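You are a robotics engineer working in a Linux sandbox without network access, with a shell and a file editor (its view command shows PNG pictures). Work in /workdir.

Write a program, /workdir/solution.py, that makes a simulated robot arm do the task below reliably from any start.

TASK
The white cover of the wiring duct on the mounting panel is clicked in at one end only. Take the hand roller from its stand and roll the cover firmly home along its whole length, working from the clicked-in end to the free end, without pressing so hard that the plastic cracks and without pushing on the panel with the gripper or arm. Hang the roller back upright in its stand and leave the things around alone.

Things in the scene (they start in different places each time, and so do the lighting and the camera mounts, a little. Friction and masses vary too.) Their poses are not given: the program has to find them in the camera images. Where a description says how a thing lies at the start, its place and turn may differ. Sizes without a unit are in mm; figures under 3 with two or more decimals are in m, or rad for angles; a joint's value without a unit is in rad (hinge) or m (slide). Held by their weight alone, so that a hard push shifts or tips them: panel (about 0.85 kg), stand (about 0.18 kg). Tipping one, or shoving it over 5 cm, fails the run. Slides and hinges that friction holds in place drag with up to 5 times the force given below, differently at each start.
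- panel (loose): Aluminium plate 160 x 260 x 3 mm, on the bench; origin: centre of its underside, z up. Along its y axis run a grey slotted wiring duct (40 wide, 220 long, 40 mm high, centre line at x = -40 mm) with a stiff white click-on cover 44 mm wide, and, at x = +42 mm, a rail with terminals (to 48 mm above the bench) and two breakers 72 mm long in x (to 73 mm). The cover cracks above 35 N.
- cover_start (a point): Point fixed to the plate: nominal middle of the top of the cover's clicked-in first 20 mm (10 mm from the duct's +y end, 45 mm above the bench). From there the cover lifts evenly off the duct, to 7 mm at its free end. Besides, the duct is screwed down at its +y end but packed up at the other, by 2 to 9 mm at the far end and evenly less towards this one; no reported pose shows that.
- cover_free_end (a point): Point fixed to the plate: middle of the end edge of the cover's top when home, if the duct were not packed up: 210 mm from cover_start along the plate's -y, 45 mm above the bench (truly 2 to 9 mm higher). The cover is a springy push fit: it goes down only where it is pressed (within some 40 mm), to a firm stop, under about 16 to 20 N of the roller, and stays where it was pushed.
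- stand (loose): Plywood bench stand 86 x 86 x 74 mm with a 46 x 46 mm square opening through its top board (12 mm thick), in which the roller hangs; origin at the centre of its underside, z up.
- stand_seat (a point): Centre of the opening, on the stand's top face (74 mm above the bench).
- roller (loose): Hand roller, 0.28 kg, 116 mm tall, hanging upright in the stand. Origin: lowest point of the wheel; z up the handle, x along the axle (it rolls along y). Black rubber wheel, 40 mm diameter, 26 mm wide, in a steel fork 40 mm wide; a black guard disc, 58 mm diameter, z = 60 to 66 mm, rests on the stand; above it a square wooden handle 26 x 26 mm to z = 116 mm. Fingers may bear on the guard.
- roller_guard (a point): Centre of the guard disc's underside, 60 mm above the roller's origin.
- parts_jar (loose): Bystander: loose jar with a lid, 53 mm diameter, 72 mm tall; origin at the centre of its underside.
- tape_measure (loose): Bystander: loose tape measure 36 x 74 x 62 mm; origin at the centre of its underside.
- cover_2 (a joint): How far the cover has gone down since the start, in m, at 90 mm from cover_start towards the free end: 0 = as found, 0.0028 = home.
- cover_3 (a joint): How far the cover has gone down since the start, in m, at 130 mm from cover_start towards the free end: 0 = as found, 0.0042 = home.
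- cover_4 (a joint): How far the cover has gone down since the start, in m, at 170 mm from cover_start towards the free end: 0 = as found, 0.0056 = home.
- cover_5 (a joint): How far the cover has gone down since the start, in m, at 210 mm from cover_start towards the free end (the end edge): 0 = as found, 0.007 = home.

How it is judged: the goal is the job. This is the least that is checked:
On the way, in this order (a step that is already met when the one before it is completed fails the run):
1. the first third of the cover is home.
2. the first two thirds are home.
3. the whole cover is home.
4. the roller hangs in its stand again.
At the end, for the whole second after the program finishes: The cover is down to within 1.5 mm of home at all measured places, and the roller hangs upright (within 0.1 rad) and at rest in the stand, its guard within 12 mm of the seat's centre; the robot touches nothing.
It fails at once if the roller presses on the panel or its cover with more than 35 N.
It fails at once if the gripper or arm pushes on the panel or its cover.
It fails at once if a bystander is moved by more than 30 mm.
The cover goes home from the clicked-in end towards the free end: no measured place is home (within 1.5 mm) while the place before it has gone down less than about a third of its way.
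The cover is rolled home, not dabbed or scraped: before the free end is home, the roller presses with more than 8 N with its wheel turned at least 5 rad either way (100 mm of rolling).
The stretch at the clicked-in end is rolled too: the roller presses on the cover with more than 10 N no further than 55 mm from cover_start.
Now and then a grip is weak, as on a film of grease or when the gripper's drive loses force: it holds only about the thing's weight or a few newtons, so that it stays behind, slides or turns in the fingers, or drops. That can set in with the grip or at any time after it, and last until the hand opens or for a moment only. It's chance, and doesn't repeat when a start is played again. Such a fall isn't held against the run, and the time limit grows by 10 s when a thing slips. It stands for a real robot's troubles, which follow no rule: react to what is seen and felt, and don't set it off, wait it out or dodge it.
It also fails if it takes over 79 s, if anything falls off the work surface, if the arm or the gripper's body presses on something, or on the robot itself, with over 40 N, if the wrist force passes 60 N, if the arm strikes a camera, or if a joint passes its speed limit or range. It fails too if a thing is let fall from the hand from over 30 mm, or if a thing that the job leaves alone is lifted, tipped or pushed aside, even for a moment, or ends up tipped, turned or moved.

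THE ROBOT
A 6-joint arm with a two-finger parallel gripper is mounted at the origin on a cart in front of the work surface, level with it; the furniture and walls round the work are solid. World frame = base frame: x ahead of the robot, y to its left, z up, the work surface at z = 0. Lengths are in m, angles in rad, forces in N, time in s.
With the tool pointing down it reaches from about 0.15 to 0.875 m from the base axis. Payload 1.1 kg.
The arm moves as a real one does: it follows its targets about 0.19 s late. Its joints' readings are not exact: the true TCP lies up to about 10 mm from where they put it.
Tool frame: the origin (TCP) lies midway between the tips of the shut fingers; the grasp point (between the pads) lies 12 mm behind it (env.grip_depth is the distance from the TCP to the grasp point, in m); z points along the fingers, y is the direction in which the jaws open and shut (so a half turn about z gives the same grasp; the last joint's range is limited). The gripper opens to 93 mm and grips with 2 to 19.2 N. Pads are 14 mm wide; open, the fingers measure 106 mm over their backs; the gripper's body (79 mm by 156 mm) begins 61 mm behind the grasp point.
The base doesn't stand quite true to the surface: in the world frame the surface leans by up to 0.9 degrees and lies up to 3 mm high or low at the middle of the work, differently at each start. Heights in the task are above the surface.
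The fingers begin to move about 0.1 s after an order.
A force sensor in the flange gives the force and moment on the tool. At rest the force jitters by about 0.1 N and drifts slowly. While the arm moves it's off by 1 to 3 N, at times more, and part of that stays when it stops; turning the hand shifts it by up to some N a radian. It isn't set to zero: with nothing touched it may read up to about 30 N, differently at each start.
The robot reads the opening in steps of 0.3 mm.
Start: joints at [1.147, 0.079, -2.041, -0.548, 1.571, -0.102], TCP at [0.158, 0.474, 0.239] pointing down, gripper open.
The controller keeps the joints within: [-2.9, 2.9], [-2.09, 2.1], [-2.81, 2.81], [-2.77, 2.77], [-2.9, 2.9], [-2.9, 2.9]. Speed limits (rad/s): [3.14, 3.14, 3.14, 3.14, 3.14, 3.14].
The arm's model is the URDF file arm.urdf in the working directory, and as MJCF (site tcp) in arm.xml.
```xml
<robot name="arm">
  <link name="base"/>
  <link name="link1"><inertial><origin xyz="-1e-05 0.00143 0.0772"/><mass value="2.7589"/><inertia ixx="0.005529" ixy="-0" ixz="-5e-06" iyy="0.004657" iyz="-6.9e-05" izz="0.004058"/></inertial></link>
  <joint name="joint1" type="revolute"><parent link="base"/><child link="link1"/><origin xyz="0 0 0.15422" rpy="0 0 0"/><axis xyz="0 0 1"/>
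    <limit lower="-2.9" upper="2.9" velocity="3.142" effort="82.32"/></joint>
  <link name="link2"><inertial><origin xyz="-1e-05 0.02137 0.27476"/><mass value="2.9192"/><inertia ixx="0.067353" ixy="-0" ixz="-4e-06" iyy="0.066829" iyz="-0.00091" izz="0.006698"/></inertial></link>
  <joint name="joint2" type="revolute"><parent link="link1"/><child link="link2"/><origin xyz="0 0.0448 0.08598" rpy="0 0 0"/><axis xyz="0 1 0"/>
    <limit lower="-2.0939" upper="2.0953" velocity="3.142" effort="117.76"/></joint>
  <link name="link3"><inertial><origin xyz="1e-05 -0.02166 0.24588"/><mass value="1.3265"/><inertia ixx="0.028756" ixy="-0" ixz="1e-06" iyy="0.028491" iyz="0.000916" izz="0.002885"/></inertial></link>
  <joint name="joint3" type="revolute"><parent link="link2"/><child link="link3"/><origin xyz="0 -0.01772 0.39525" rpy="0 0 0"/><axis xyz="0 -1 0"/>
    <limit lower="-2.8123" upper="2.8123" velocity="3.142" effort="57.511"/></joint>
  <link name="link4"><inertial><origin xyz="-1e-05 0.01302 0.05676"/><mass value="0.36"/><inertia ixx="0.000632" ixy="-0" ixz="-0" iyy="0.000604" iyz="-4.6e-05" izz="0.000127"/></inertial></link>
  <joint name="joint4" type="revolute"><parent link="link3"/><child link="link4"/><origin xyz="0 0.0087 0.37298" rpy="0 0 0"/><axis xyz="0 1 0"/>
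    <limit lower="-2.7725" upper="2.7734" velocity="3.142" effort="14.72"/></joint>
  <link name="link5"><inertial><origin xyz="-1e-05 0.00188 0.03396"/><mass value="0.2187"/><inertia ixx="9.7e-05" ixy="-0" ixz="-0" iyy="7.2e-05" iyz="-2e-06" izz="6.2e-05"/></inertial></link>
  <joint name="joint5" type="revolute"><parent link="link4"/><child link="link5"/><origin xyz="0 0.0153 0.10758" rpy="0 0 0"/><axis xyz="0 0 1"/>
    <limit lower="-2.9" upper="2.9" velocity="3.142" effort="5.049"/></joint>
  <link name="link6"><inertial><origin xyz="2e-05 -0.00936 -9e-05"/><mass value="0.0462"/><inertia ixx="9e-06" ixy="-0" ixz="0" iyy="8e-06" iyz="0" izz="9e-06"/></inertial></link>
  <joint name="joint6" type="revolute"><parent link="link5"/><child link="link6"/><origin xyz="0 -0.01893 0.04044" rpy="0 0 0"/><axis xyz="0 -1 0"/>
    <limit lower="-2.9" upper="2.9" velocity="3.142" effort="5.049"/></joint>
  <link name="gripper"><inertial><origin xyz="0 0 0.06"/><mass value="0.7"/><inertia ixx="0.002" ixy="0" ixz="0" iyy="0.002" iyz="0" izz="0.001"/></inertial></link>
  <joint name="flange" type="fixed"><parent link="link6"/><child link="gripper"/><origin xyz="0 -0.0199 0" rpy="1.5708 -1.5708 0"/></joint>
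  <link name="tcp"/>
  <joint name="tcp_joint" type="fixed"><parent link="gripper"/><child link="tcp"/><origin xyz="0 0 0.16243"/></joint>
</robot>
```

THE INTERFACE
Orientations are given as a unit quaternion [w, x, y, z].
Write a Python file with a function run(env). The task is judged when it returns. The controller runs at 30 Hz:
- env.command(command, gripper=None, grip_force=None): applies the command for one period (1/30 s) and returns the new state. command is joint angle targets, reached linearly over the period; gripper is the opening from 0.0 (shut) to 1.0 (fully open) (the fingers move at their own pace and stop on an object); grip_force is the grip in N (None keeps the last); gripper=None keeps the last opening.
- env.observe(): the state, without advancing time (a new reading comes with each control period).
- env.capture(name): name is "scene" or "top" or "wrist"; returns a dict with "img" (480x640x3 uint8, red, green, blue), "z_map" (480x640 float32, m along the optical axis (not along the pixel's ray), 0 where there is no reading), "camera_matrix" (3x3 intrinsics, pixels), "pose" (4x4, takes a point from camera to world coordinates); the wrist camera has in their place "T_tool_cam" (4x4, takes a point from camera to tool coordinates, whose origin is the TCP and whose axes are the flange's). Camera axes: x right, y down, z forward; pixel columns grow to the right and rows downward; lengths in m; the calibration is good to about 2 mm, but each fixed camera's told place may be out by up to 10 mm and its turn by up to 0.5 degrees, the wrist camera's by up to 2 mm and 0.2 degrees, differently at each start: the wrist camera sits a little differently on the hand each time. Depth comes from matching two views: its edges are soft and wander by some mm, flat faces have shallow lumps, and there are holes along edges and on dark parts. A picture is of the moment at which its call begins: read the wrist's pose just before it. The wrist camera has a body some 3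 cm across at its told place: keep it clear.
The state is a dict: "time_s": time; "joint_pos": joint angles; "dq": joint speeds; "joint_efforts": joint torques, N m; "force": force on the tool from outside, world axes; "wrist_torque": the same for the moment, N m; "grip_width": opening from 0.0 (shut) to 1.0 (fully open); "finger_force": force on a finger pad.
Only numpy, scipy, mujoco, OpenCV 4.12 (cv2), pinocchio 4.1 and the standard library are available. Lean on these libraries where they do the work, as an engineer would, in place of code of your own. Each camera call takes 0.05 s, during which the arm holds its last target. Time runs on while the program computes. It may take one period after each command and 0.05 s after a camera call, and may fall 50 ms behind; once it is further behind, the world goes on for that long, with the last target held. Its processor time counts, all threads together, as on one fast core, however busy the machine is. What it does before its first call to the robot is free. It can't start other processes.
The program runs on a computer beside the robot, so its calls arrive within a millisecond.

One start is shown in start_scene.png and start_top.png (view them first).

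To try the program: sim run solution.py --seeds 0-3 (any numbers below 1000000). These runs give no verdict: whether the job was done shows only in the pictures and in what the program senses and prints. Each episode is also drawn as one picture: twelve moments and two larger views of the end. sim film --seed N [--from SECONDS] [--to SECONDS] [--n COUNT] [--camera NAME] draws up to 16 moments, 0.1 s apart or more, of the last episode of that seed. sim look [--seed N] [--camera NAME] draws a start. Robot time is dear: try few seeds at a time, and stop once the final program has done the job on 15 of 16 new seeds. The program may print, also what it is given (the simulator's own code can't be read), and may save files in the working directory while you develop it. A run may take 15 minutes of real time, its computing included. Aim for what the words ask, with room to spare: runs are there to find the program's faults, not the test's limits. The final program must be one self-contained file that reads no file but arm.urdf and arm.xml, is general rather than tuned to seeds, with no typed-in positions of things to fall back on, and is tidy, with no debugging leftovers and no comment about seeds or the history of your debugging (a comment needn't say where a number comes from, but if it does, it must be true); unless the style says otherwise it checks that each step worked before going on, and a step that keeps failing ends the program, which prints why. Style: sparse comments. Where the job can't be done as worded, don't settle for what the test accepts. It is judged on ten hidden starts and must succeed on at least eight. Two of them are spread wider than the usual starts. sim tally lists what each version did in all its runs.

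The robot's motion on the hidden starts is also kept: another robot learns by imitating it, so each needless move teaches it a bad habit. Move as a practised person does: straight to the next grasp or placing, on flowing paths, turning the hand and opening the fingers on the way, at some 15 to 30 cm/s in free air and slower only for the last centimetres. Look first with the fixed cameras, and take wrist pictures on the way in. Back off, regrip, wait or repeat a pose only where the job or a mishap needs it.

View /workdir/start_scene.png

View /workdir/start_top.png

```bash
cd /workdir; ls -la; cat arm.xml; sim --help; nproc
```

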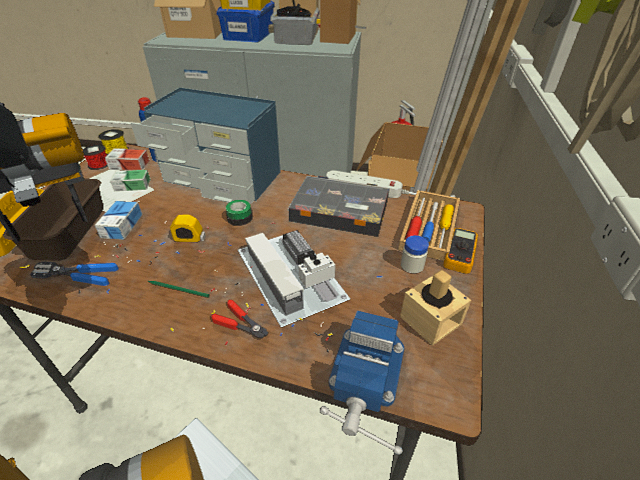

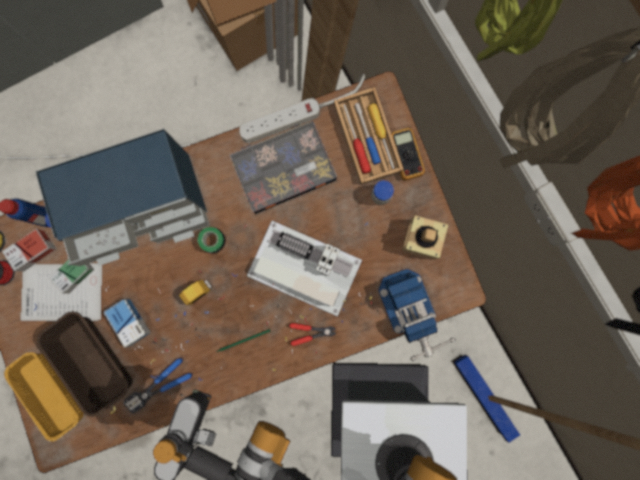

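```text
total 1012
drwxr-xr-x  3 agent agent   4096 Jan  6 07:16 .
drwxr-xr-x 23 root  root    4096 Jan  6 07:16 ..
-rw-r--r--  1 agent agent   3030 Jan  1  1970 arm.urdf
-rw-r--r--  1 agent agent   2072 Jan  1  1970 arm.xml
drwxr-xr-x  2 agent agent   4096 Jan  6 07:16 pics
-rw-r--r--  1 agent agent 562835 Jan  1  1970 start_scene.png
-rw-r--r--  1 agent agent 450171 Jan  1  1970 start_top.png
<mujoco model="arm">
  <compiler angle="radian" eulerseq="XYZ"/>
  <worldbody>
    <body name="link1" pos="0 0 0.15422" euler="0 0 0">
      <joint name="joint1" axis="0 0 1" range="-2.9 2.9" armature="1.62"/>
      <inertial pos="-1e-05 0.00143 0.0772" mass="2.7589" fullinertia="0.005529 0.004657 0.004058 -0 -5e-06 -6.9e-05"/>
      <body name="link2" pos="0 0.0448 0.08598" euler="0 0 0">
        <joint name="joint2" axis="0 1 0" range="-2.0939 2.0953" armature="2.55"/>
        <inertial pos="-1e-05 0.02137 0.27476" mass="2.9192" fullinertia="0.067353 0.066829 0.006698 -0 -4e-06 -0.00091"/>
        <body name="link3" pos="0 -0.01772 0.39525" euler="0 0 0">
          <joint name="joint3" axis="0 -1 0" range="-2.8123 2.8123" armature="0.555"/>
          <inertial pos="1e-05 -0.02166 0.24588" mass="1.3265" fullinertia="0.028756 0.028491 0.002885 -0 1e-06 0.000916"/>
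          <body name="link4" pos="0 0.0087 0.37298" euler="0 0 0">
            <joint name="joint4" axis="0 1 0" range="-2.7725 2.7734" armature="0.103"/>
            <inertial pos="-1e-05 0.01302 0.05676" mass="0.36" fullinertia="0.000632 0.000604 0.000127 -0 -0 -4.6e-05"/>
            <body name="link5" pos="0 0.0153 0.10758" euler="0 0 0">
              <joint name="joint5" axis="0 0 1" range="-2.9 2.9" armature="0.015"/>
              <inertial pos="-1e-05 0.00188 0.03396" mass="0.2187" fullinertia="9.7e-05 7.2e-05 6.2e-05 -0 -0 -2e-06"/>
              <body name="link6" pos="0 -0.01893 0.04044" euler="0 0 0">
                <joint name="joint6" axis="0 -1 0" range="-2.9 2.9" armature="0.00905"/>
                <inertial pos="2e-05 -0.00936 -9e-05" mass="0.0462" fullinertia="9e-06 8e-06 9e-06 -0 0 0"/>
                <body name="gripper" pos="0 -0.0199 0" euler="1.5708 -1.5708 0">
                  <inertial pos="0 0 0.060" mass="0.7" diaginertia="0.002 0.002 0.001"/>
                  <site name="tcp" pos="0 0 0.16243"/>
                </body>
              </body>
            </body>
          </body>
        </body>
      </body>
    </body>
  </worldbody>
</mujoco>usage: sim [-h] {run,look,film,tally} ...

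positional arguments:
  {run,look,film,tally}

options:
  -h, --help            show this help message and exit
4
```

```bash
cd /workdir; for c in run look film tally; do sim $c --help; done; ls pics; python3 -c "import sys;print(sys.version)"; python3 -c "import matplotlib; print('mpl')"
mkdir -p dev data; cat > dev/grab.py <<'E'
import numpy as np, pickle, os, time
def run(env):
    s=env.observe(); print(s)
    d={n:env.capture(n) for n in ("scene","top","wrist")}
    d['s']=s
    print([a for a in dir(env) if not a.startswith('_')], env.grip_depth)
    for n in ("scene","top","wrist"):
        print(n,{k:np.round(v,3).tolist() for k,v in d[n].items() if k not in('img','z_map')})
    pickle.dump(d,open('/workdir/data/s_%d.pkl'%int(time.time()*1000),'wb'))
E
time sim run dev/grab.py --seeds 0-1; ls data pics
```

```text
usage: sim run [-h] [--seeds SEEDS] [--film] program

positional arguments:
  program

options:
  -h, --help     show this help message and exit
  --seeds SEEDS
  --film
usage: sim look [-h] [--seed SEED] [--camera CAMERA]

options:
  -h, --help       show this help message and exit
  --seed SEED
  --camera CAMERA
usage: sim film [-h] [--seed SEED] [--from START] [--to STOP] [--n N]
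                [--camera CAMERA]

options:
  -h, --help       show this help message and exit
  --seed SEED
  --from START
  --to STOP
  --n N
  --camera CAMERA
usage: sim tally [-h] [program]

positional arguments:
  program

options:
  -h, --help  show this help message and exit
3.13.15 (main, Aug  5 2026, 12:25:43) [GCC 15.3.0]
seed 0: ran (1.45 s)
  peaks (forces smoothed over 0.04 s; joint_speed as a share of its limit): {'wrist_N': 0.03, 'joint_speed': 0.0}
  printed:
    {'time_s': 0.0, 'joint_pos': array([ 1.14669919,  0.07888173, -2.04168071, -0.54763489,  1.57080558,
           -0.10230483]), 'dq': array([ 0.0004375 , -0.00386086, -0.00050026, -0.00067511, -0.00107536,
           -0.00017204]), 'joint_efforts': array([-1.36237027e-02, -1.25078667e+01,  8.39418998e+00, -1.64997910e+00,
           -5.95563379e-03,  2.61156647e-03]), 'force': array([  7.34616438,  13.93762696, -23.33393353]), 'wrist_torque': array([ 0.36172472, -0.44127694, -0.14847329]), 'finger_force': 0.0, 'grip_width': 0.9997852233676977}
    ['IKError', 'capture', 'command', 'grip_depth', 'observe'] 0.0115
    scene {'camera_matrix': [[401.306, 0.0, 316.152], [0.0, 401.306, 246.327], [0.0, 0.0, 1.0]], 'pose': [[0.649, -0.518, 0.557, 0.053], [-0.76, -0.407, 0.507, -0.231], [-0.035, -0.752, -0.658, 0.625], [0.0, 0.0, 0.0, 1.0]]}
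    top {'camera_matrix': [[522.282, 0.0, 319.247], [0.0, 522.282, 244.978], [0.0, 0.0, 1.0]], 'pose': [[-0.0, -0.997, 0.075, 0.448], [-1.0, 0.001, 0.007, 0.214], [-0.007, -0.075, -0.997, 1.389], [0.0, 0.0, 0.0, 1.0]]}
    wrist {'camera_matrix': [[330.684, 0.0, 317.8], [0.0, 330.684, 240.909], [0.0, 0.0, 1.0]], 'T_tool_cam': [[-0.001, -0.95, -0.311, 0.082], [1.0, -0.001, -0.0, 0.018], [-0.0, -0.311, 0.95, -0.143], [0.0, 0.0, 0.0, 1.0]]}
seed 1: ran (1.45 s)
  peaks (forces smoothed over 0.04 s; joint_speed as a share of its limit): {'wrist_N': 0.01, 'joint_speed': 0.0}
  printed:
    {'time_s': 0.0, 'joint_pos': array([ 1.146708  ,  0.07924777, -2.04169581, -0.5476284 ,  1.57081125,
           -0.10229883]), 'dq': array([-0.0002077 ,  0.0003675 , -0.00185694, -0.00070067,  0.00102096,
            0.00058993]), 'joint_efforts': array([-1.22017317e-01, -9.81894941e+00,  8.46104049e+00, -1.65813321e+00,
           -3.21992560e-03,  6.02756978e-03]), 'force': array([  2.02534401, -13.4166968 ,  -6.02046571]), 'wrist_torque': array([-0.14230765,  0.05447581, -0.15157212]), 'finger_force': 0.0, 'grip_width': 0.9997852233676977}
    ['IKError', 'capture', 'command', 'grip_depth', 'observe'] 0.0115
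    scene {'camera_matrix': [[401.306, 0.0, 316.152], [0.0, 401.306, 246.327], [0.0, 0.0, 1.0]], 'pose': [[0.656, -0.505, 0.561, 0.078], [-0.755, -0.427, 0.498, -0.206], [-0.012, -0.75, -0.661, 0.63], [0.0, 0.0, 0.0, 1.0]]}
    top {'camera_matrix': [[522.282, 0.0, 319.247], [0.0, 522.282, 244.978], [0.0, 0.0, 1.0]], 'pose': [[-0.019, -0.999, 0.039, 0.459], [-1.0, 0.019, -0.005, 0.218], [0.004, -0.039, -0.999, 1.379], [0.0, 0.0, 0.0, 1.0]]}
    wrist {'camera_matrix': [[330.684, 0.0, 317.8], [0.0, 330.684, 240.909], [0.0, 0.0, 1.0]], 'T_tool_cam': [[-0.001, -0.95, -0.311, 0.082], [1.0, -0.001, -0.0, 0.018], [-0.0, -0.311, 0.95, -0.143], [0.0, 0.0, 0.0, 1.0]]}
2 run
data:
s_1799219792636.pkl
s_1799219792691.pkl

pics:
Traceback (most recent call last):
  File "<string>", line 1, in <module>
    import matplotlib; print('mpl')
    ^^^^^^^^^^^^^^^^^
ModuleNotFoundError: No module named 'matplotlib'

real	0m7.779s
user	0m0.030s
sys	0m0.000s
```

```bash
cd /workdir; cat > dev/grab.py <<'E'
import numpy as np, pickle, os, time
def run(env):
    s=env.observe()
    d={n:env.capture(n) for n in ("scene","top","wrist")}
    d['s']=s
    k=len([f for f in os.listdir('/workdir/data') if f.startswith('g_')])
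    name='/workdir/data/g_%d.pkl'%int(abs(s['force'][0])*1e6)
    print(name)
    pickle.dump(d,open(name,'wb'))
E
rm data/*; sim run dev/grab.py --seeds 0-11 > /tmp/o; python3 - <<'E'
import re,os
t=open('/tmp/o').read()
for s,n in re.findall(r'seed (\d+):.*?(/workdir/data/g_\d+.pkl)',t,re.S): os.rename(n,f'/workdir/data/start{s}.pkl')
import pickle,cv2,numpy as np
D=[pickle.load(open(f'data/start{i}.pkl','rb')) for i in range(12)]
for c in ('top','scene'):
    im=np.vstack([np.hstack([D[r*3+k][c]['img'] for k in range(3)]) for r in range(4)])
    cv2.imwrite(f'pics/all_{c}.png',im[...,::-1])
E
ls data pics
```

```text
data:
start0.pkl
start1.pkl
start10.pkl
start11.pkl
start2.pkl
start3.pkl
start4.pkl
start5.pkl
start6.pkl
start7.pkl
start8.pkl
start9.pkl

pics:
all_scene.png
all_top.png
```

View /workdir/pics/all_top.png

View /workdir/pics/all_scene.png

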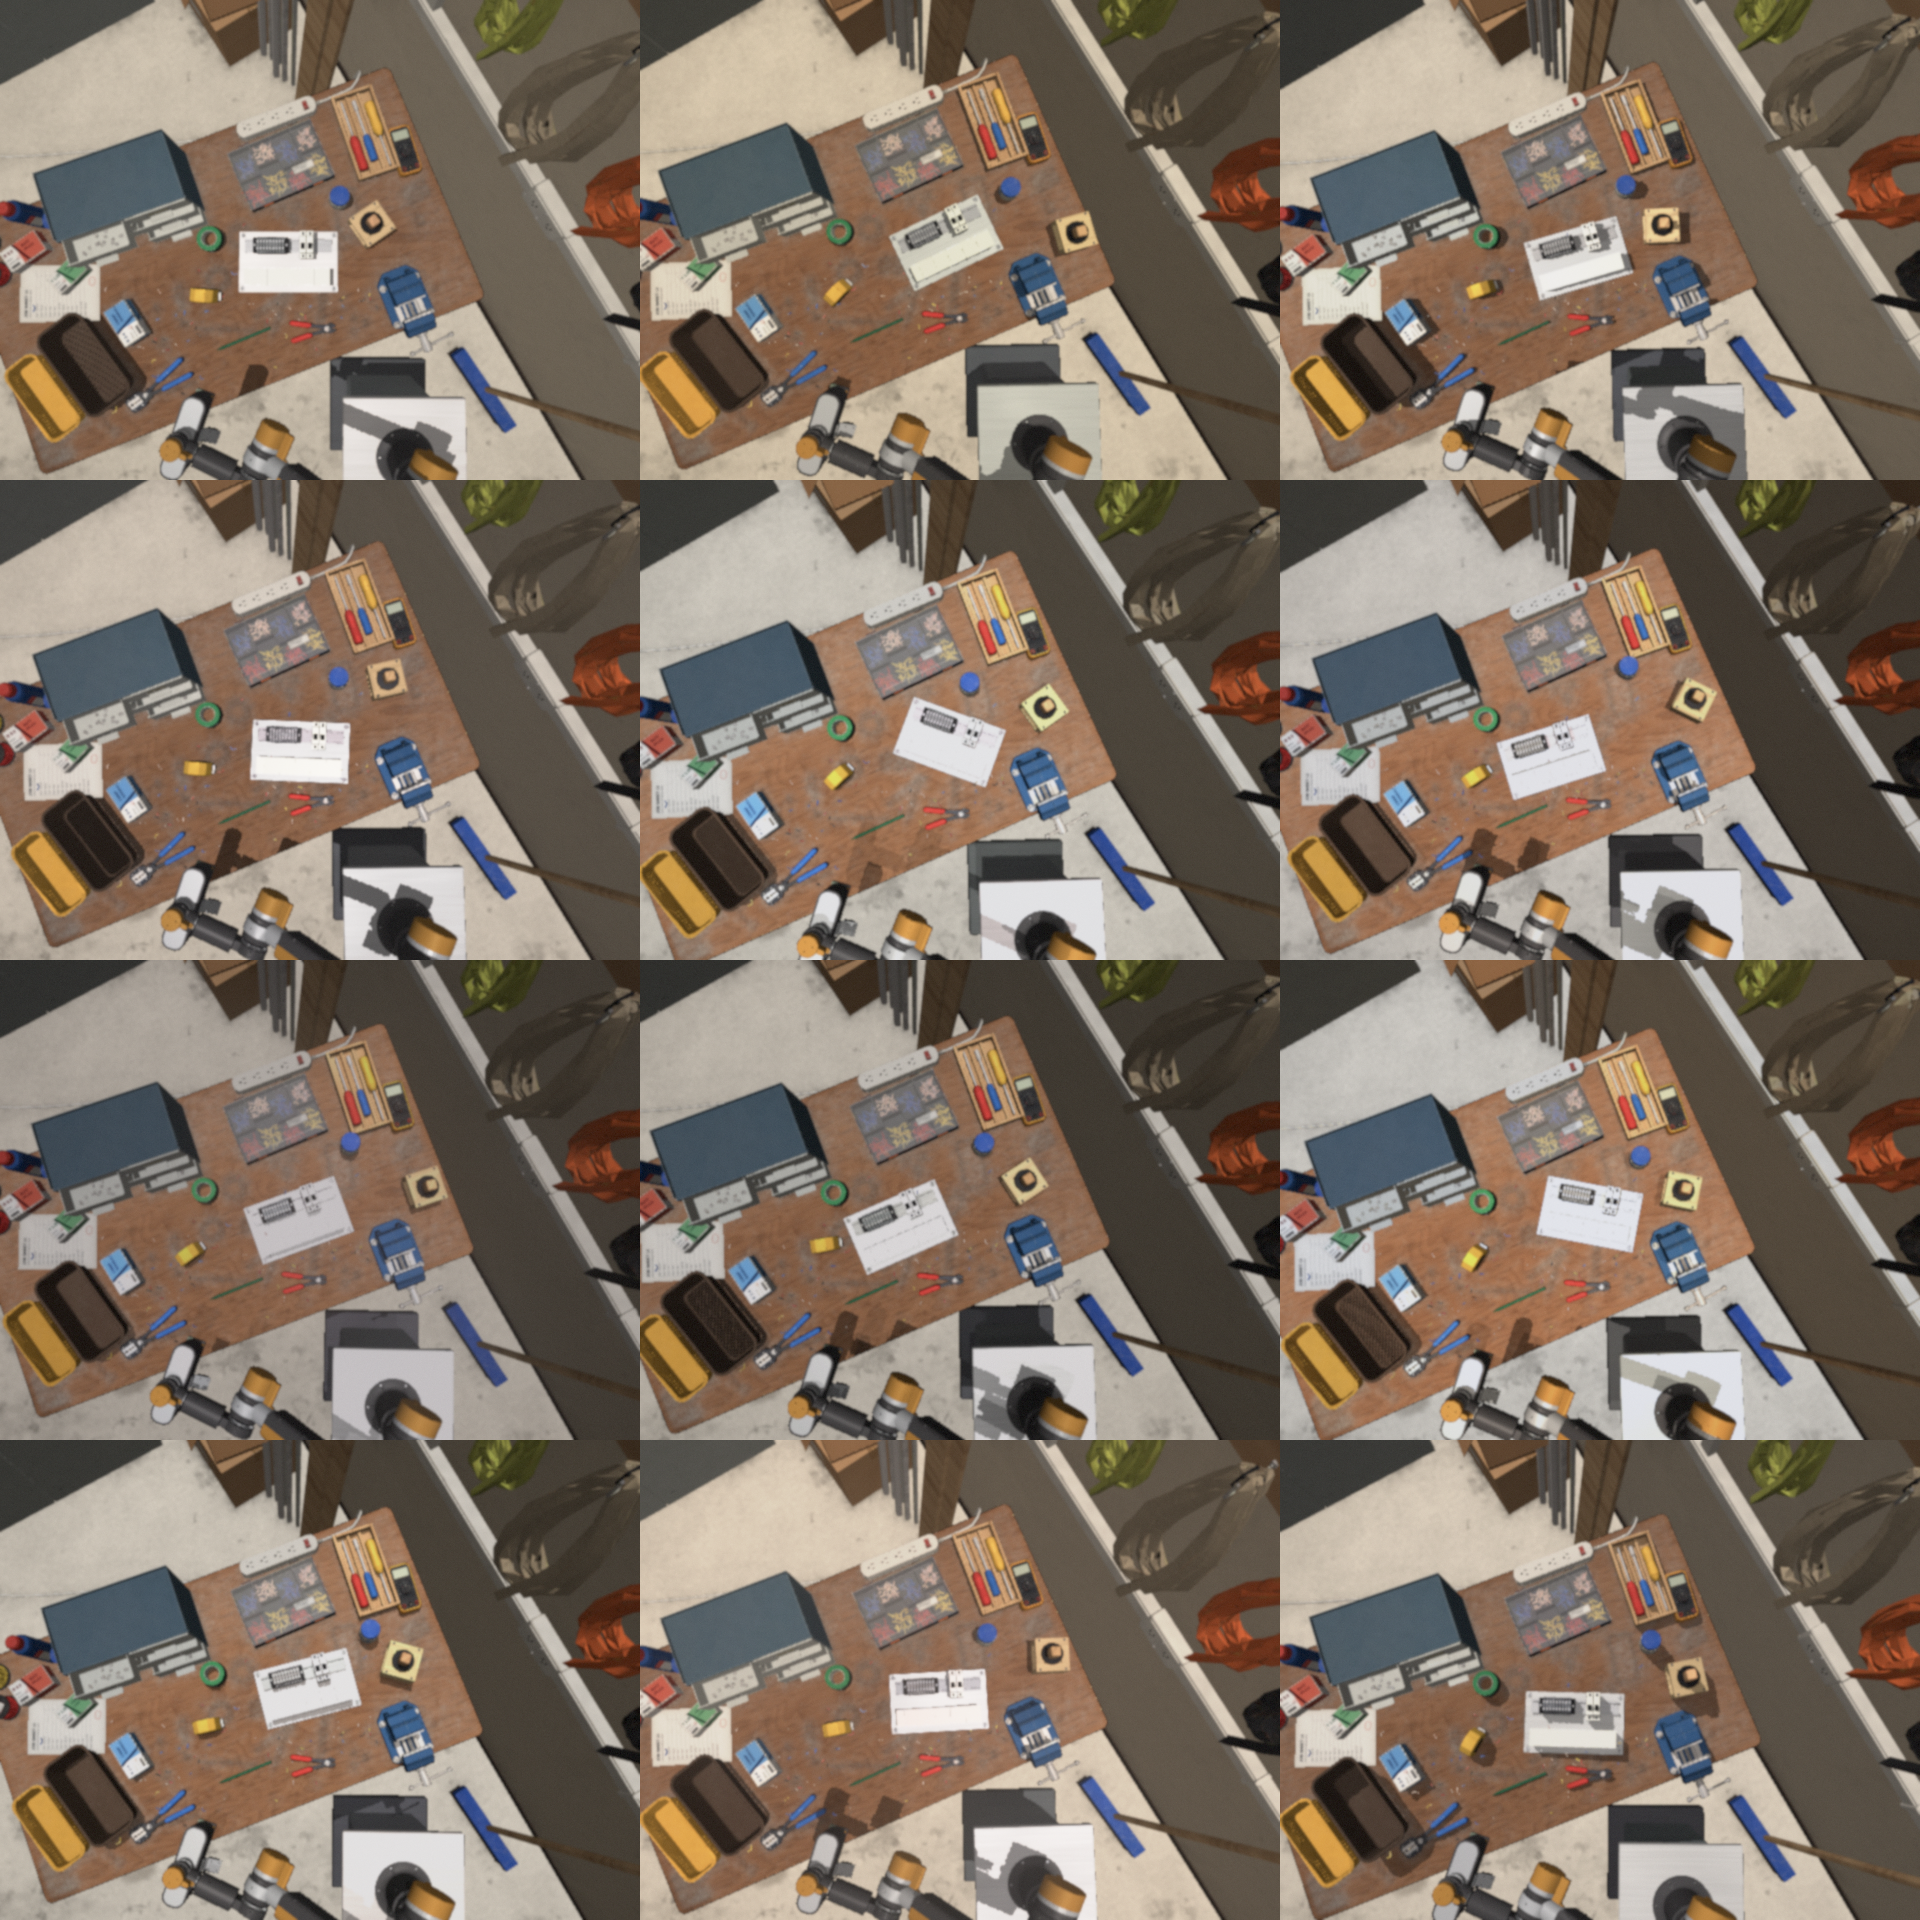

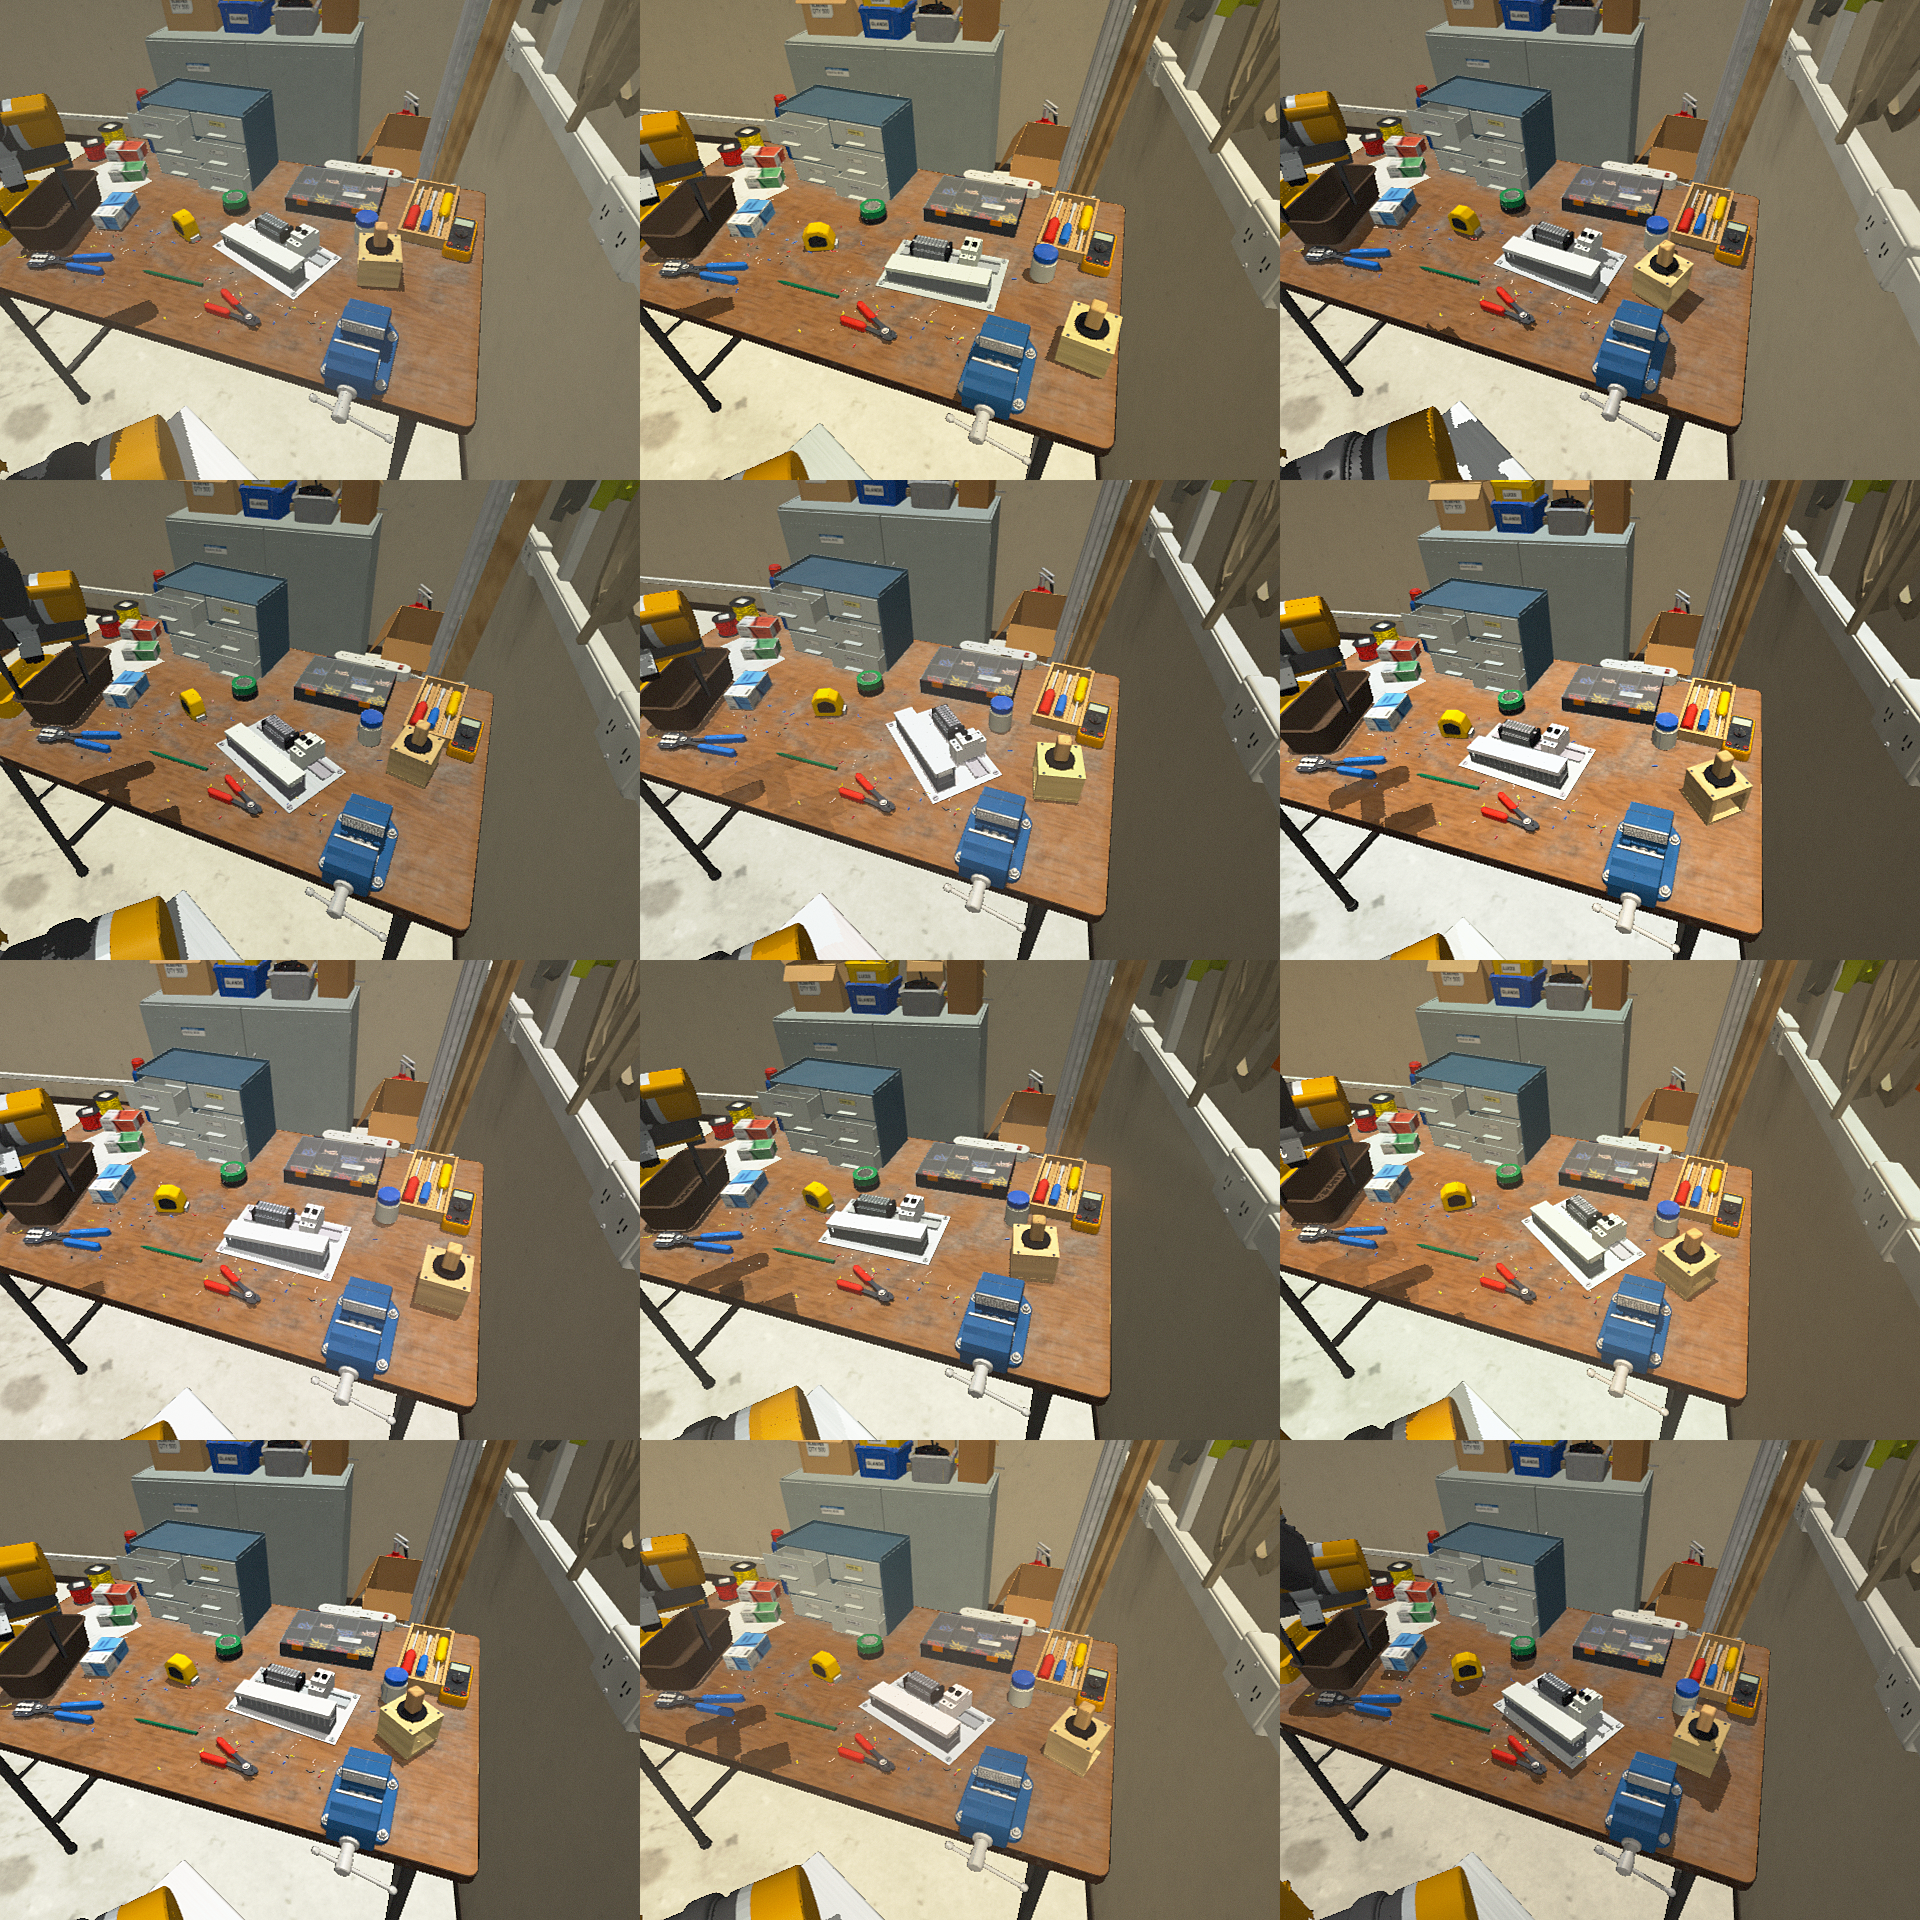

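```bash
cd /workdir; cat > dev/u.py <<'E'
import pickle,cv2,numpy as np
def cloud(c,T=None):
    T=c['pose'] if T is None else T
    K=c['camera_matrix'];z=c['z_map'];v,u=np.mgrid[:480,:640]
    P=np.dstack([(u-K[0,2])/K[0,0]*z,(v-K[1,2])/K[1,1]*z,z])
    return P@T[:3,:3].T+T[:3,3],z>0
def hm(P,ok,img,x0=0.25,x1=.85,y0=-.15,y1=.55,r=.002):
    p=P[ok];col=img[ok];m=(p[:,0]>x0)&(p[:,0]<x1)&(p[:,1]>y0)&(p[:,1]<y1)&(p[:,2]<.2)
    p=p[m];col=col[m];o=np.argsort(p[:,2]);p=p[o];col=col[o]
    H=np.full((int((x1-x0)/r)+1,int((y1-y0)/r)+1),np.nan);C=np.zeros(H.shape+(3,),np.uint8)
    i=((x1-p[:,0])/r).astype(int);j=((y1-p[:,1])/r).astype(int);H[i,j]=p[:,2];C[i,j]=col
    return H,C
def cm(H,lo=-.01,hi=.14):
    im=cv2.applyColorMap(np.clip(np.nan_to_num((H-lo)/(hi-lo))*255,0,255).astype(np.uint8),cv2.COLORMAP_TURBO);im[np.isnan(H)]=0;return im
E
cat > dev/v1.py <<'E'
from u import *
rows=[]
for s in (0,5):
    d=pickle.load(open(f'../data/start{s}.pkl','rb'));r=[]
    for c,sl in (('top',np.s_[150:330,200:470]),('scene',np.s_[180:360,210:480])):
        P,ok=cloud(d[c]);Z=np.where(ok,P[...,2],np.nan)
        r.append(cv2.resize(cm(Z)[sl],None,fx=3,fy=3,interpolation=0))
    rows.append(np.hstack(r))
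cv2.imwrite('../pics/a.png',np.vstack(rows))
ims=[]
for s in range(12):
    d=pickle.load(open(f'../data/start{s}.pkl','rb'));c=d['scene']
    P,ok=cloud(c);m=ok&(P[...,2]>.11)&(P[...,2]<.14)&(abs(P[...,0]-.55)<.15)&(abs(P[...,1])<.2)&(c['img'][...,0]>c['img'][...,2])
    v,u=np.median(np.nonzero(m),1).astype(int);print(np.median(P[m],0))
    ims.append(cv2.resize(c['img'][v-20:v+80,u-55:u+45,::-1],None,fx=4,fy=4,interpolation=cv2.INTER_CUBIC))
cv2.imwrite('../pics/b.png',np.vstack([np.hstack(ims[i*4:i*4+4]) for i in range(3)]))
E
cd dev; python3 v1.py
```

View /workdir/pics/a.png

View /workdir/pics/b.png

```text
[0.58664388 0.08191025 0.12579997]
[ 0.53913278 -0.09987907  0.1218405 ]
[0.56313094 0.05023795 0.11906909]
[0.63022915 0.03881474 0.12005498]
[ 0.58400406 -0.01656962  0.12521507]
[ 0.59324547 -0.0412693   0.12145413]
[ 0.57148335 -0.06921648  0.12828188]
[0.56804993 0.01777548 0.11963525]
[ 0.57035147 -0.0163043   0.12440301]
[0.57905959 0.01165707 0.12701389]
[ 0.59628949 -0.05110499  0.12647493]
[ 0.56058425 -0.01180563  0.12037948]
```

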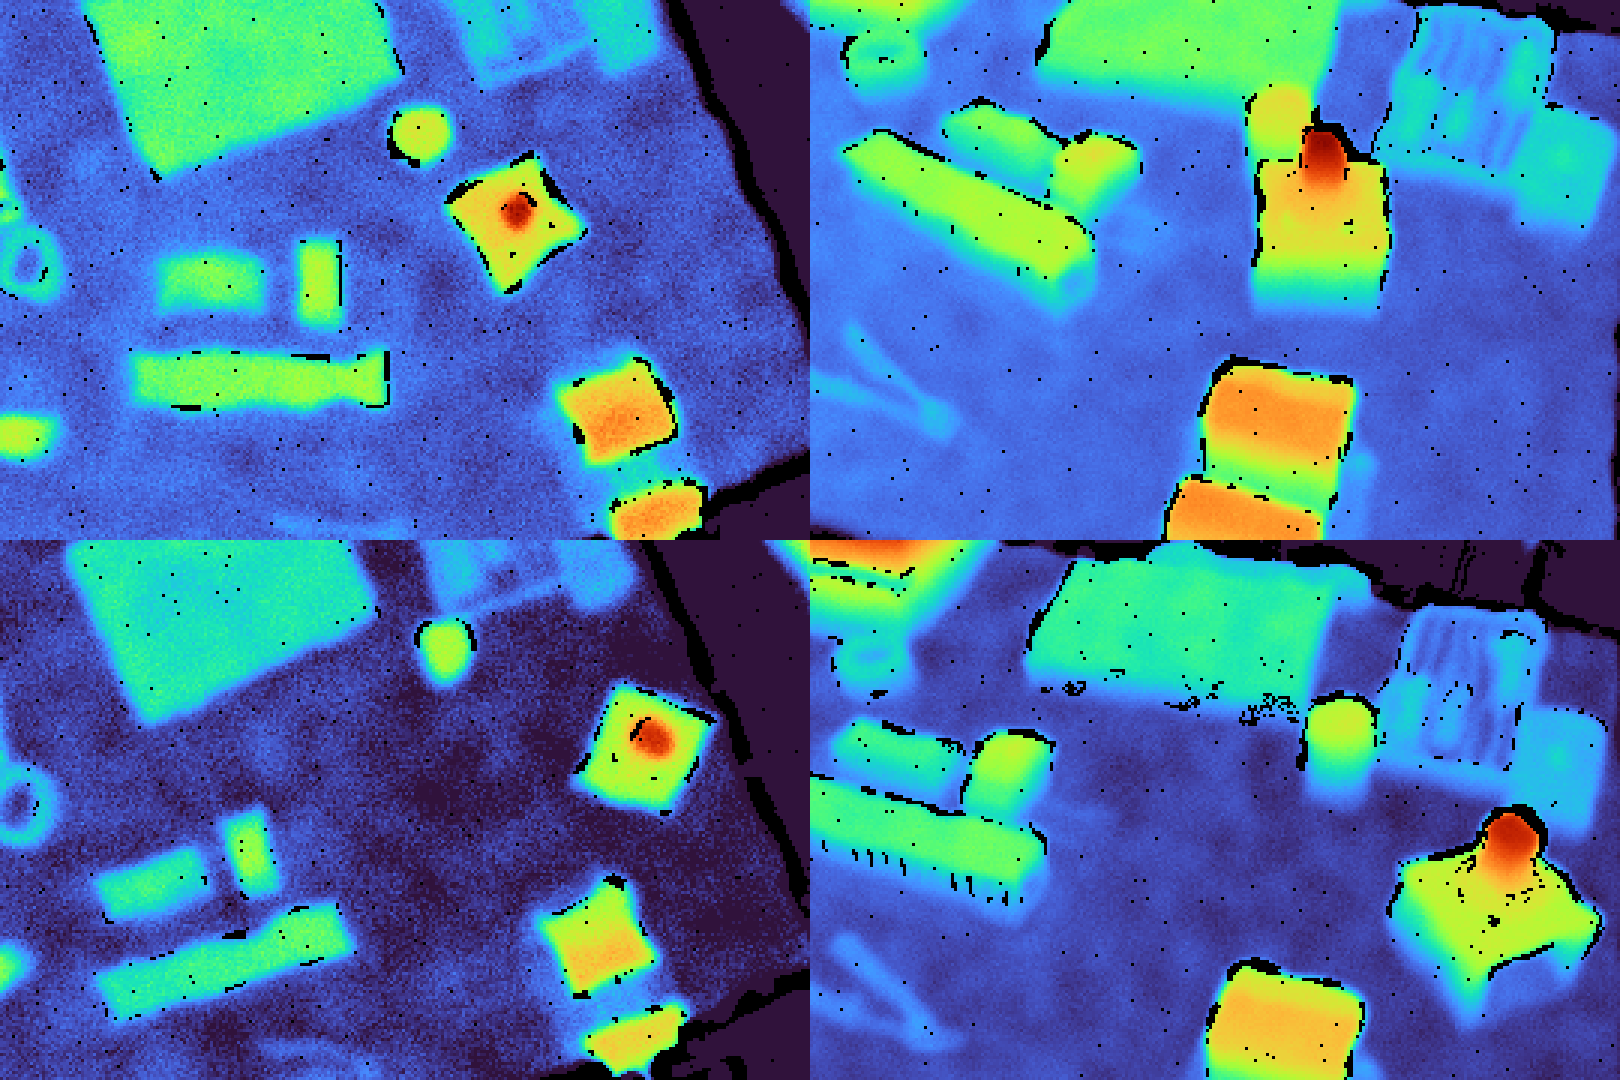

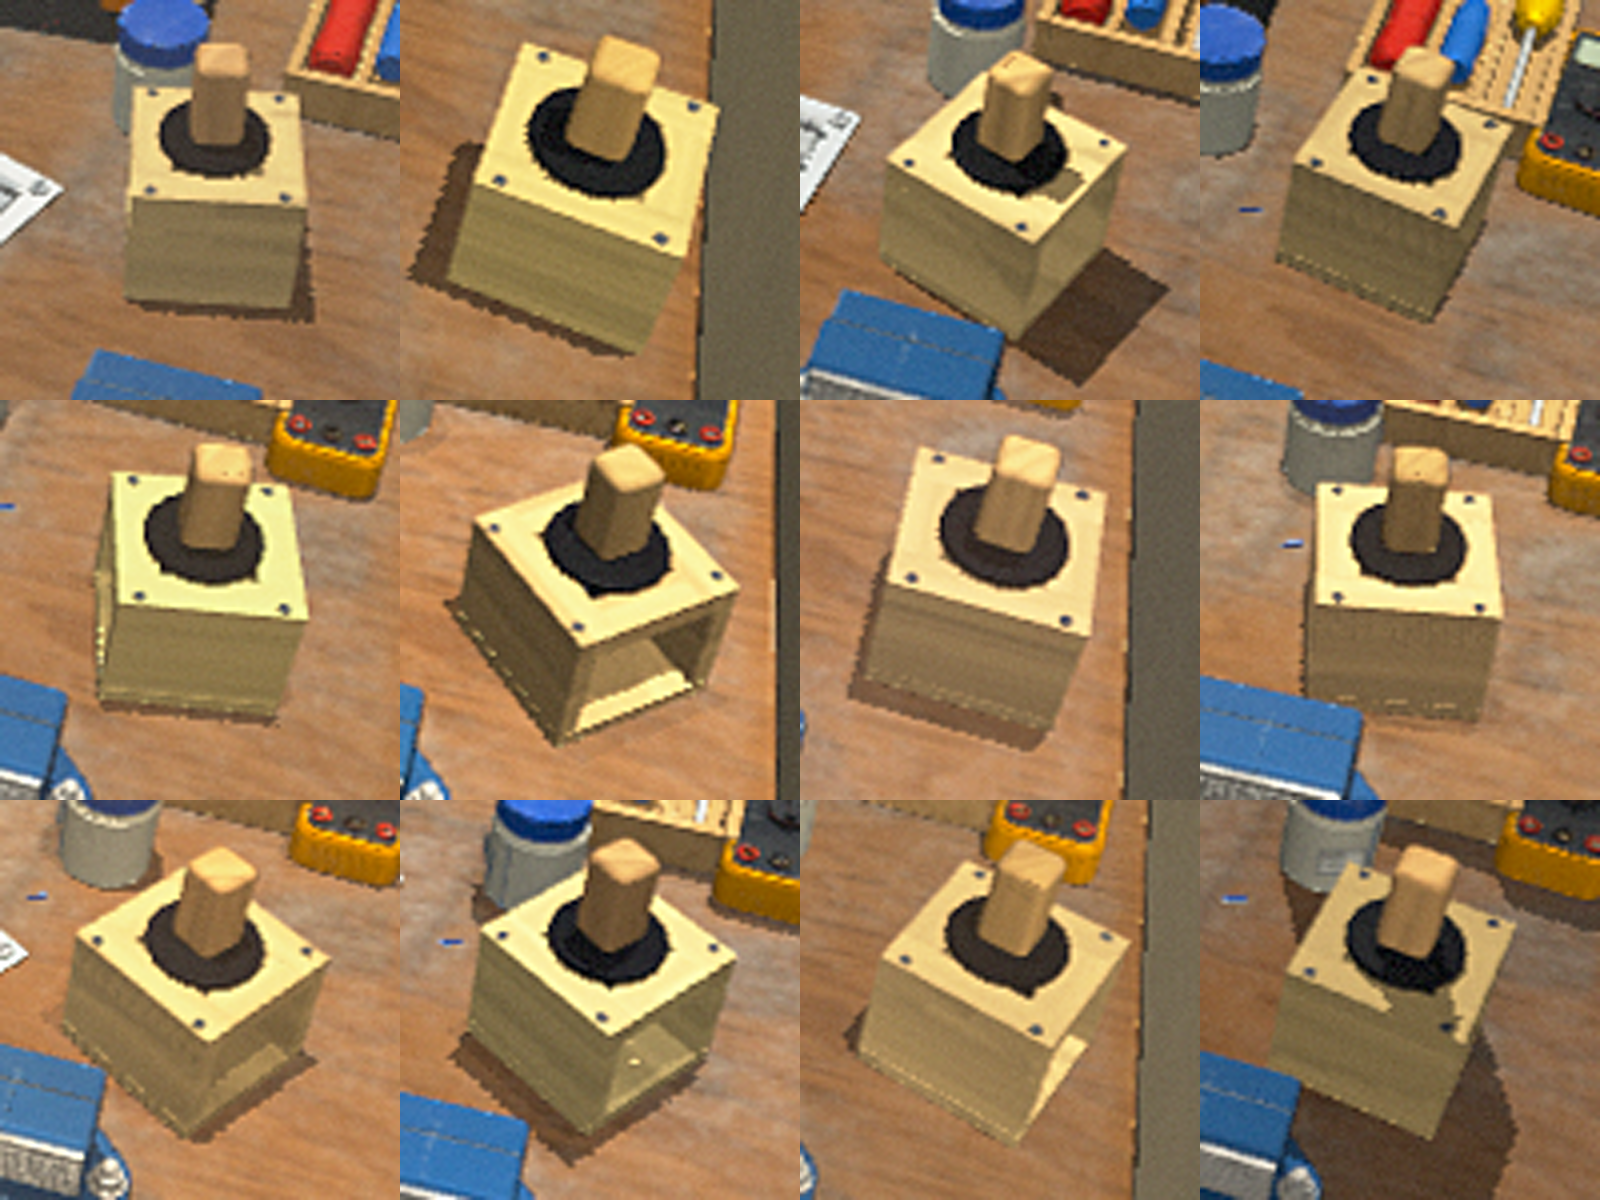

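```bash
cd /workdir; cat > dev/p.py <<'E'
import cv2, numpy as np, mujoco
from scipy.spatial.transform import Rotation
cv2.setNumThreads(1)
def rot2(a):
    c,s=np.cos(a),np.sin(a); return np.array([[c,-s],[s,c]])
class View:
    def __init__(s,shot,pose):
        s.img,s.depth,s.K,s.pose=shot['img'],shot['z_map'],shot['camera_matrix'],pose
    def cloud(s,step=1):
        z=s.depth[::step,::step]; v,u=np.nonzero(z>0); z=z[v,u]; u=u*step; v=v*step
        p=np.column_stack([(u-s.K[0,2])/s.K[0,0]*z,(v-s.K[1,2])/s.K[1,1]*z,z])
        return p@s.pose[:3,:3].T+s.pose[:3,3], s.img[v,u]
    def project(s,p):
        c=(p-s.pose[:3,3])@s.pose[:3,:3]
        return c[...,:2]/c[...,2:]*np.diag(s.K)[:2]+s.K[:2,2]
def bench_plane(p):
    p=p[(abs(p[:,2])<0.035)&(np.hypot(p[:,0],p[:,1])>0.3)&(np.hypot(p[:,0],p[:,1])<0.9)]
    A=np.column_stack([p[:,:2],np.ones(len(p))]); c=np.array([0,0,np.median(p[:,2])])
    for tol in (.015,.008,.005,.004):
        k=abs(A@c-p[:,2])<tol; c=np.linalg.lstsq(A[k],p[k,2],rcond=None)[0]
    return c
CELL=.005; LO=np.array([0.1,-0.7]); N=(160,290)
def maps(view):
    p,col=view.cloud(); c=bench_plane(p[::7]); h=p[:,2]-p[:,:2]@c[:2]-c[2]
    ij=np.round((p[:,:2]-LO)/CELL).astype(int); k=(ij>=0).all(1)&(ij<N).all(1)&(h>-.03)
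    idx=ij[k,0]*N[1]+ij[k,1]
    def acc(w): return np.bincount(idx,w,N[0]*N[1]).reshape(N).astype(np.float32)
    n=acc(None); nb=cv2.blur(n,(3,3))
    def mean(w):
        a=acc(w); return np.where(n>0,a/np.maximum(n,1),cv2.blur(a,(3,3))/np.maximum(nb,1e-3))
    return mean(np.clip(h[k],0,.16)),mean(col[k].min(1)),mean(col[k].max(1)),c
def box(x,y,cx,cy,w,l): return (abs(x-cx)<w/2)&(abs(y-cy)<l/2)
def panel_h(x,y):
    return .003+.048*box(x,y,-.04,0,.044,.22)+.04*box(x,y,.042,.045,.045,.09)+.062*box(x,y,.042,-.05,.072,.036), box(x,y,0,0,.16,.26)
def stand_h(x,y):
    return .076*box(x,y,0,0,.086,.086)+.05*box(x,y,0,0,.026,.026), box(x,y,0,0,.116,.116)
def match(H,model,half,yaws):
    g=np.arange(-half,half+1)*CELL; X,Y=np.meshgrid(g,g,indexing='ij'); best=(np.inf,)
    for a in yaws:
        t,m=model(X*np.cos(a)+Y*np.sin(a),-X*np.sin(a)+Y*np.cos(a))
        t=cv2.GaussianBlur(t.astype(np.float32),(3,3),0)
        e=cv2.matchTemplate(H,t,cv2.TM_SQDIFF,mask=m.astype(np.float32))/m.sum()
        lo,_,(j,i),_=cv2.minMaxLoc(e)
        if lo<best[0]:
            best=(lo,LO+(np.array([i,j])+half)*CELL,a)
    return np.sqrt(best[0]),best[1],best[2]
E
cat > dev/v2.py <<'E'
from p import *
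import pickle,time
m=mujoco.MjModel.from_xml_path('../arm.xml');dd=mujoco.MjData(m)
ims=[]
for s in range(12):
    d=pickle.load(open(f'../data/start{s}.pkl','rb'));v=View(d['top'],d['top']['pose'])
    t=time.time();H,mn,mx,c=maps(v);t1=time.time()
    a=match(H,panel_h,31,np.radians(np.arange(-180,180,6)));t2=time.time();b=match(H,stand_h,17,np.radians(np.arange(-45,45,6)))
    print(s,c.round(4),'%.4f'%a[0],a[1],round(np.degrees(a[2])),'%.4f'%b[0],b[1],round(np.degrees(b[2])),round(t1-t,2),round(t2-t1,2),round(time.time()-t2,2))
    g=np.arange(-150,150)*.001;X,Y=np.meshgrid(g,g,indexing='ij')
    w=np.dstack([X,Y])@rot2(a[2]).T+a[1]
    ims.append(cv2.remap(H,((w[...,1]-LO[1])/CELL).astype('f'),((w[...,0]-LO[0])/CELL).astype('f'),1))
M=np.mean(ims,0);from u import cm
cv2.imwrite('../pics/a.png',cv2.resize(cm(M,0,.08),None,fx=3,fy=3))
dd.qpos[:]=d['s']['joint_pos'];mujoco.mj_kinematics(m,dd);print(dd.site_xpos,dd.site_xmat.reshape(3,3))
E
cd dev; python3 v2.py
```

View /workdir/pics/a.png

```text
0 [0.0016 0.0098 0.0039] 0.0074 [0.51  0.305] 0 0.0126 [0.605 0.09 ] 33 0.07 0.19 0.08
1 [-0.0111  0.0067 -0.0099] 0.0071 [0.525 0.245] 24 0.0115 [ 0.54 -0.09] 15 0.05 0.18 0.07
2 [0.0038 0.0125 0.0051] 0.0096 [0.51  0.265] 18 0.0138 [0.58  0.045] -3 0.04 0.19 0.07
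3 [ 0.0109 -0.0009 -0.0053] 0.0091 [0.46  0.255] 0 0.0147 [0.645 0.03 ] 15 0.05 0.2 0.07
4 [-0.0098 -0.0007 -0.0006] 0.0072 [0.51 0.23] -24 0.0144 [ 0.59 -0.02] 33 0.06 0.19 0.07
5 [-0.0028  0.0121 -0.0044] 0.0083 [0.46  0.335] 18 0.0155 [ 0.6   -0.045] -27 0.05 0.21 0.07
6 [-0.0082 -0.0014  0.0177] 0.0084 [0.49  0.255] 24 0.0112 [ 0.58  -0.075] 15 0.05 0.18 0.07
7 [ 0.0136  0.0127 -0.0138] 0.0076 [0.475 0.34 ] 24 0.0142 [0.585 0.02 ] 33 0.08 0.18 0.07
8 [-0.0042 -0.0006  0.0026] 0.0071 [0.525 0.225] -12 0.0124 [ 0.57 -0.02] -15 0.06 0.2 0.07
9 [-0.0065 -0.0046  0.0067] 0.0080 [0.54 0.26] 18 0.0161 [0.605 0.015] -15 0.05 0.18 0.07
10 [-0.01    0.0129  0.0093] 0.0084 [0.49  0.245] 0 0.0146 [ 0.605 -0.055] 9 0.06 0.19 0.08
11 [ 0.0016 -0.0043 -0.0023] 0.0074 [0.45 0.28] 0 0.0131 [ 0.57 -0.01] 15 0.08 0.2 0.08
[[0.15804128 0.47417285 0.23827966]] [[ 3.16278763e-01  9.48666200e-01 -4.30464303e-04]
 [ 9.48665741e-01 -3.16279036e-01 -9.39619697e-04]
 [-1.02753228e-03 -1.11184982e-04 -9.99999466e-01]]
```

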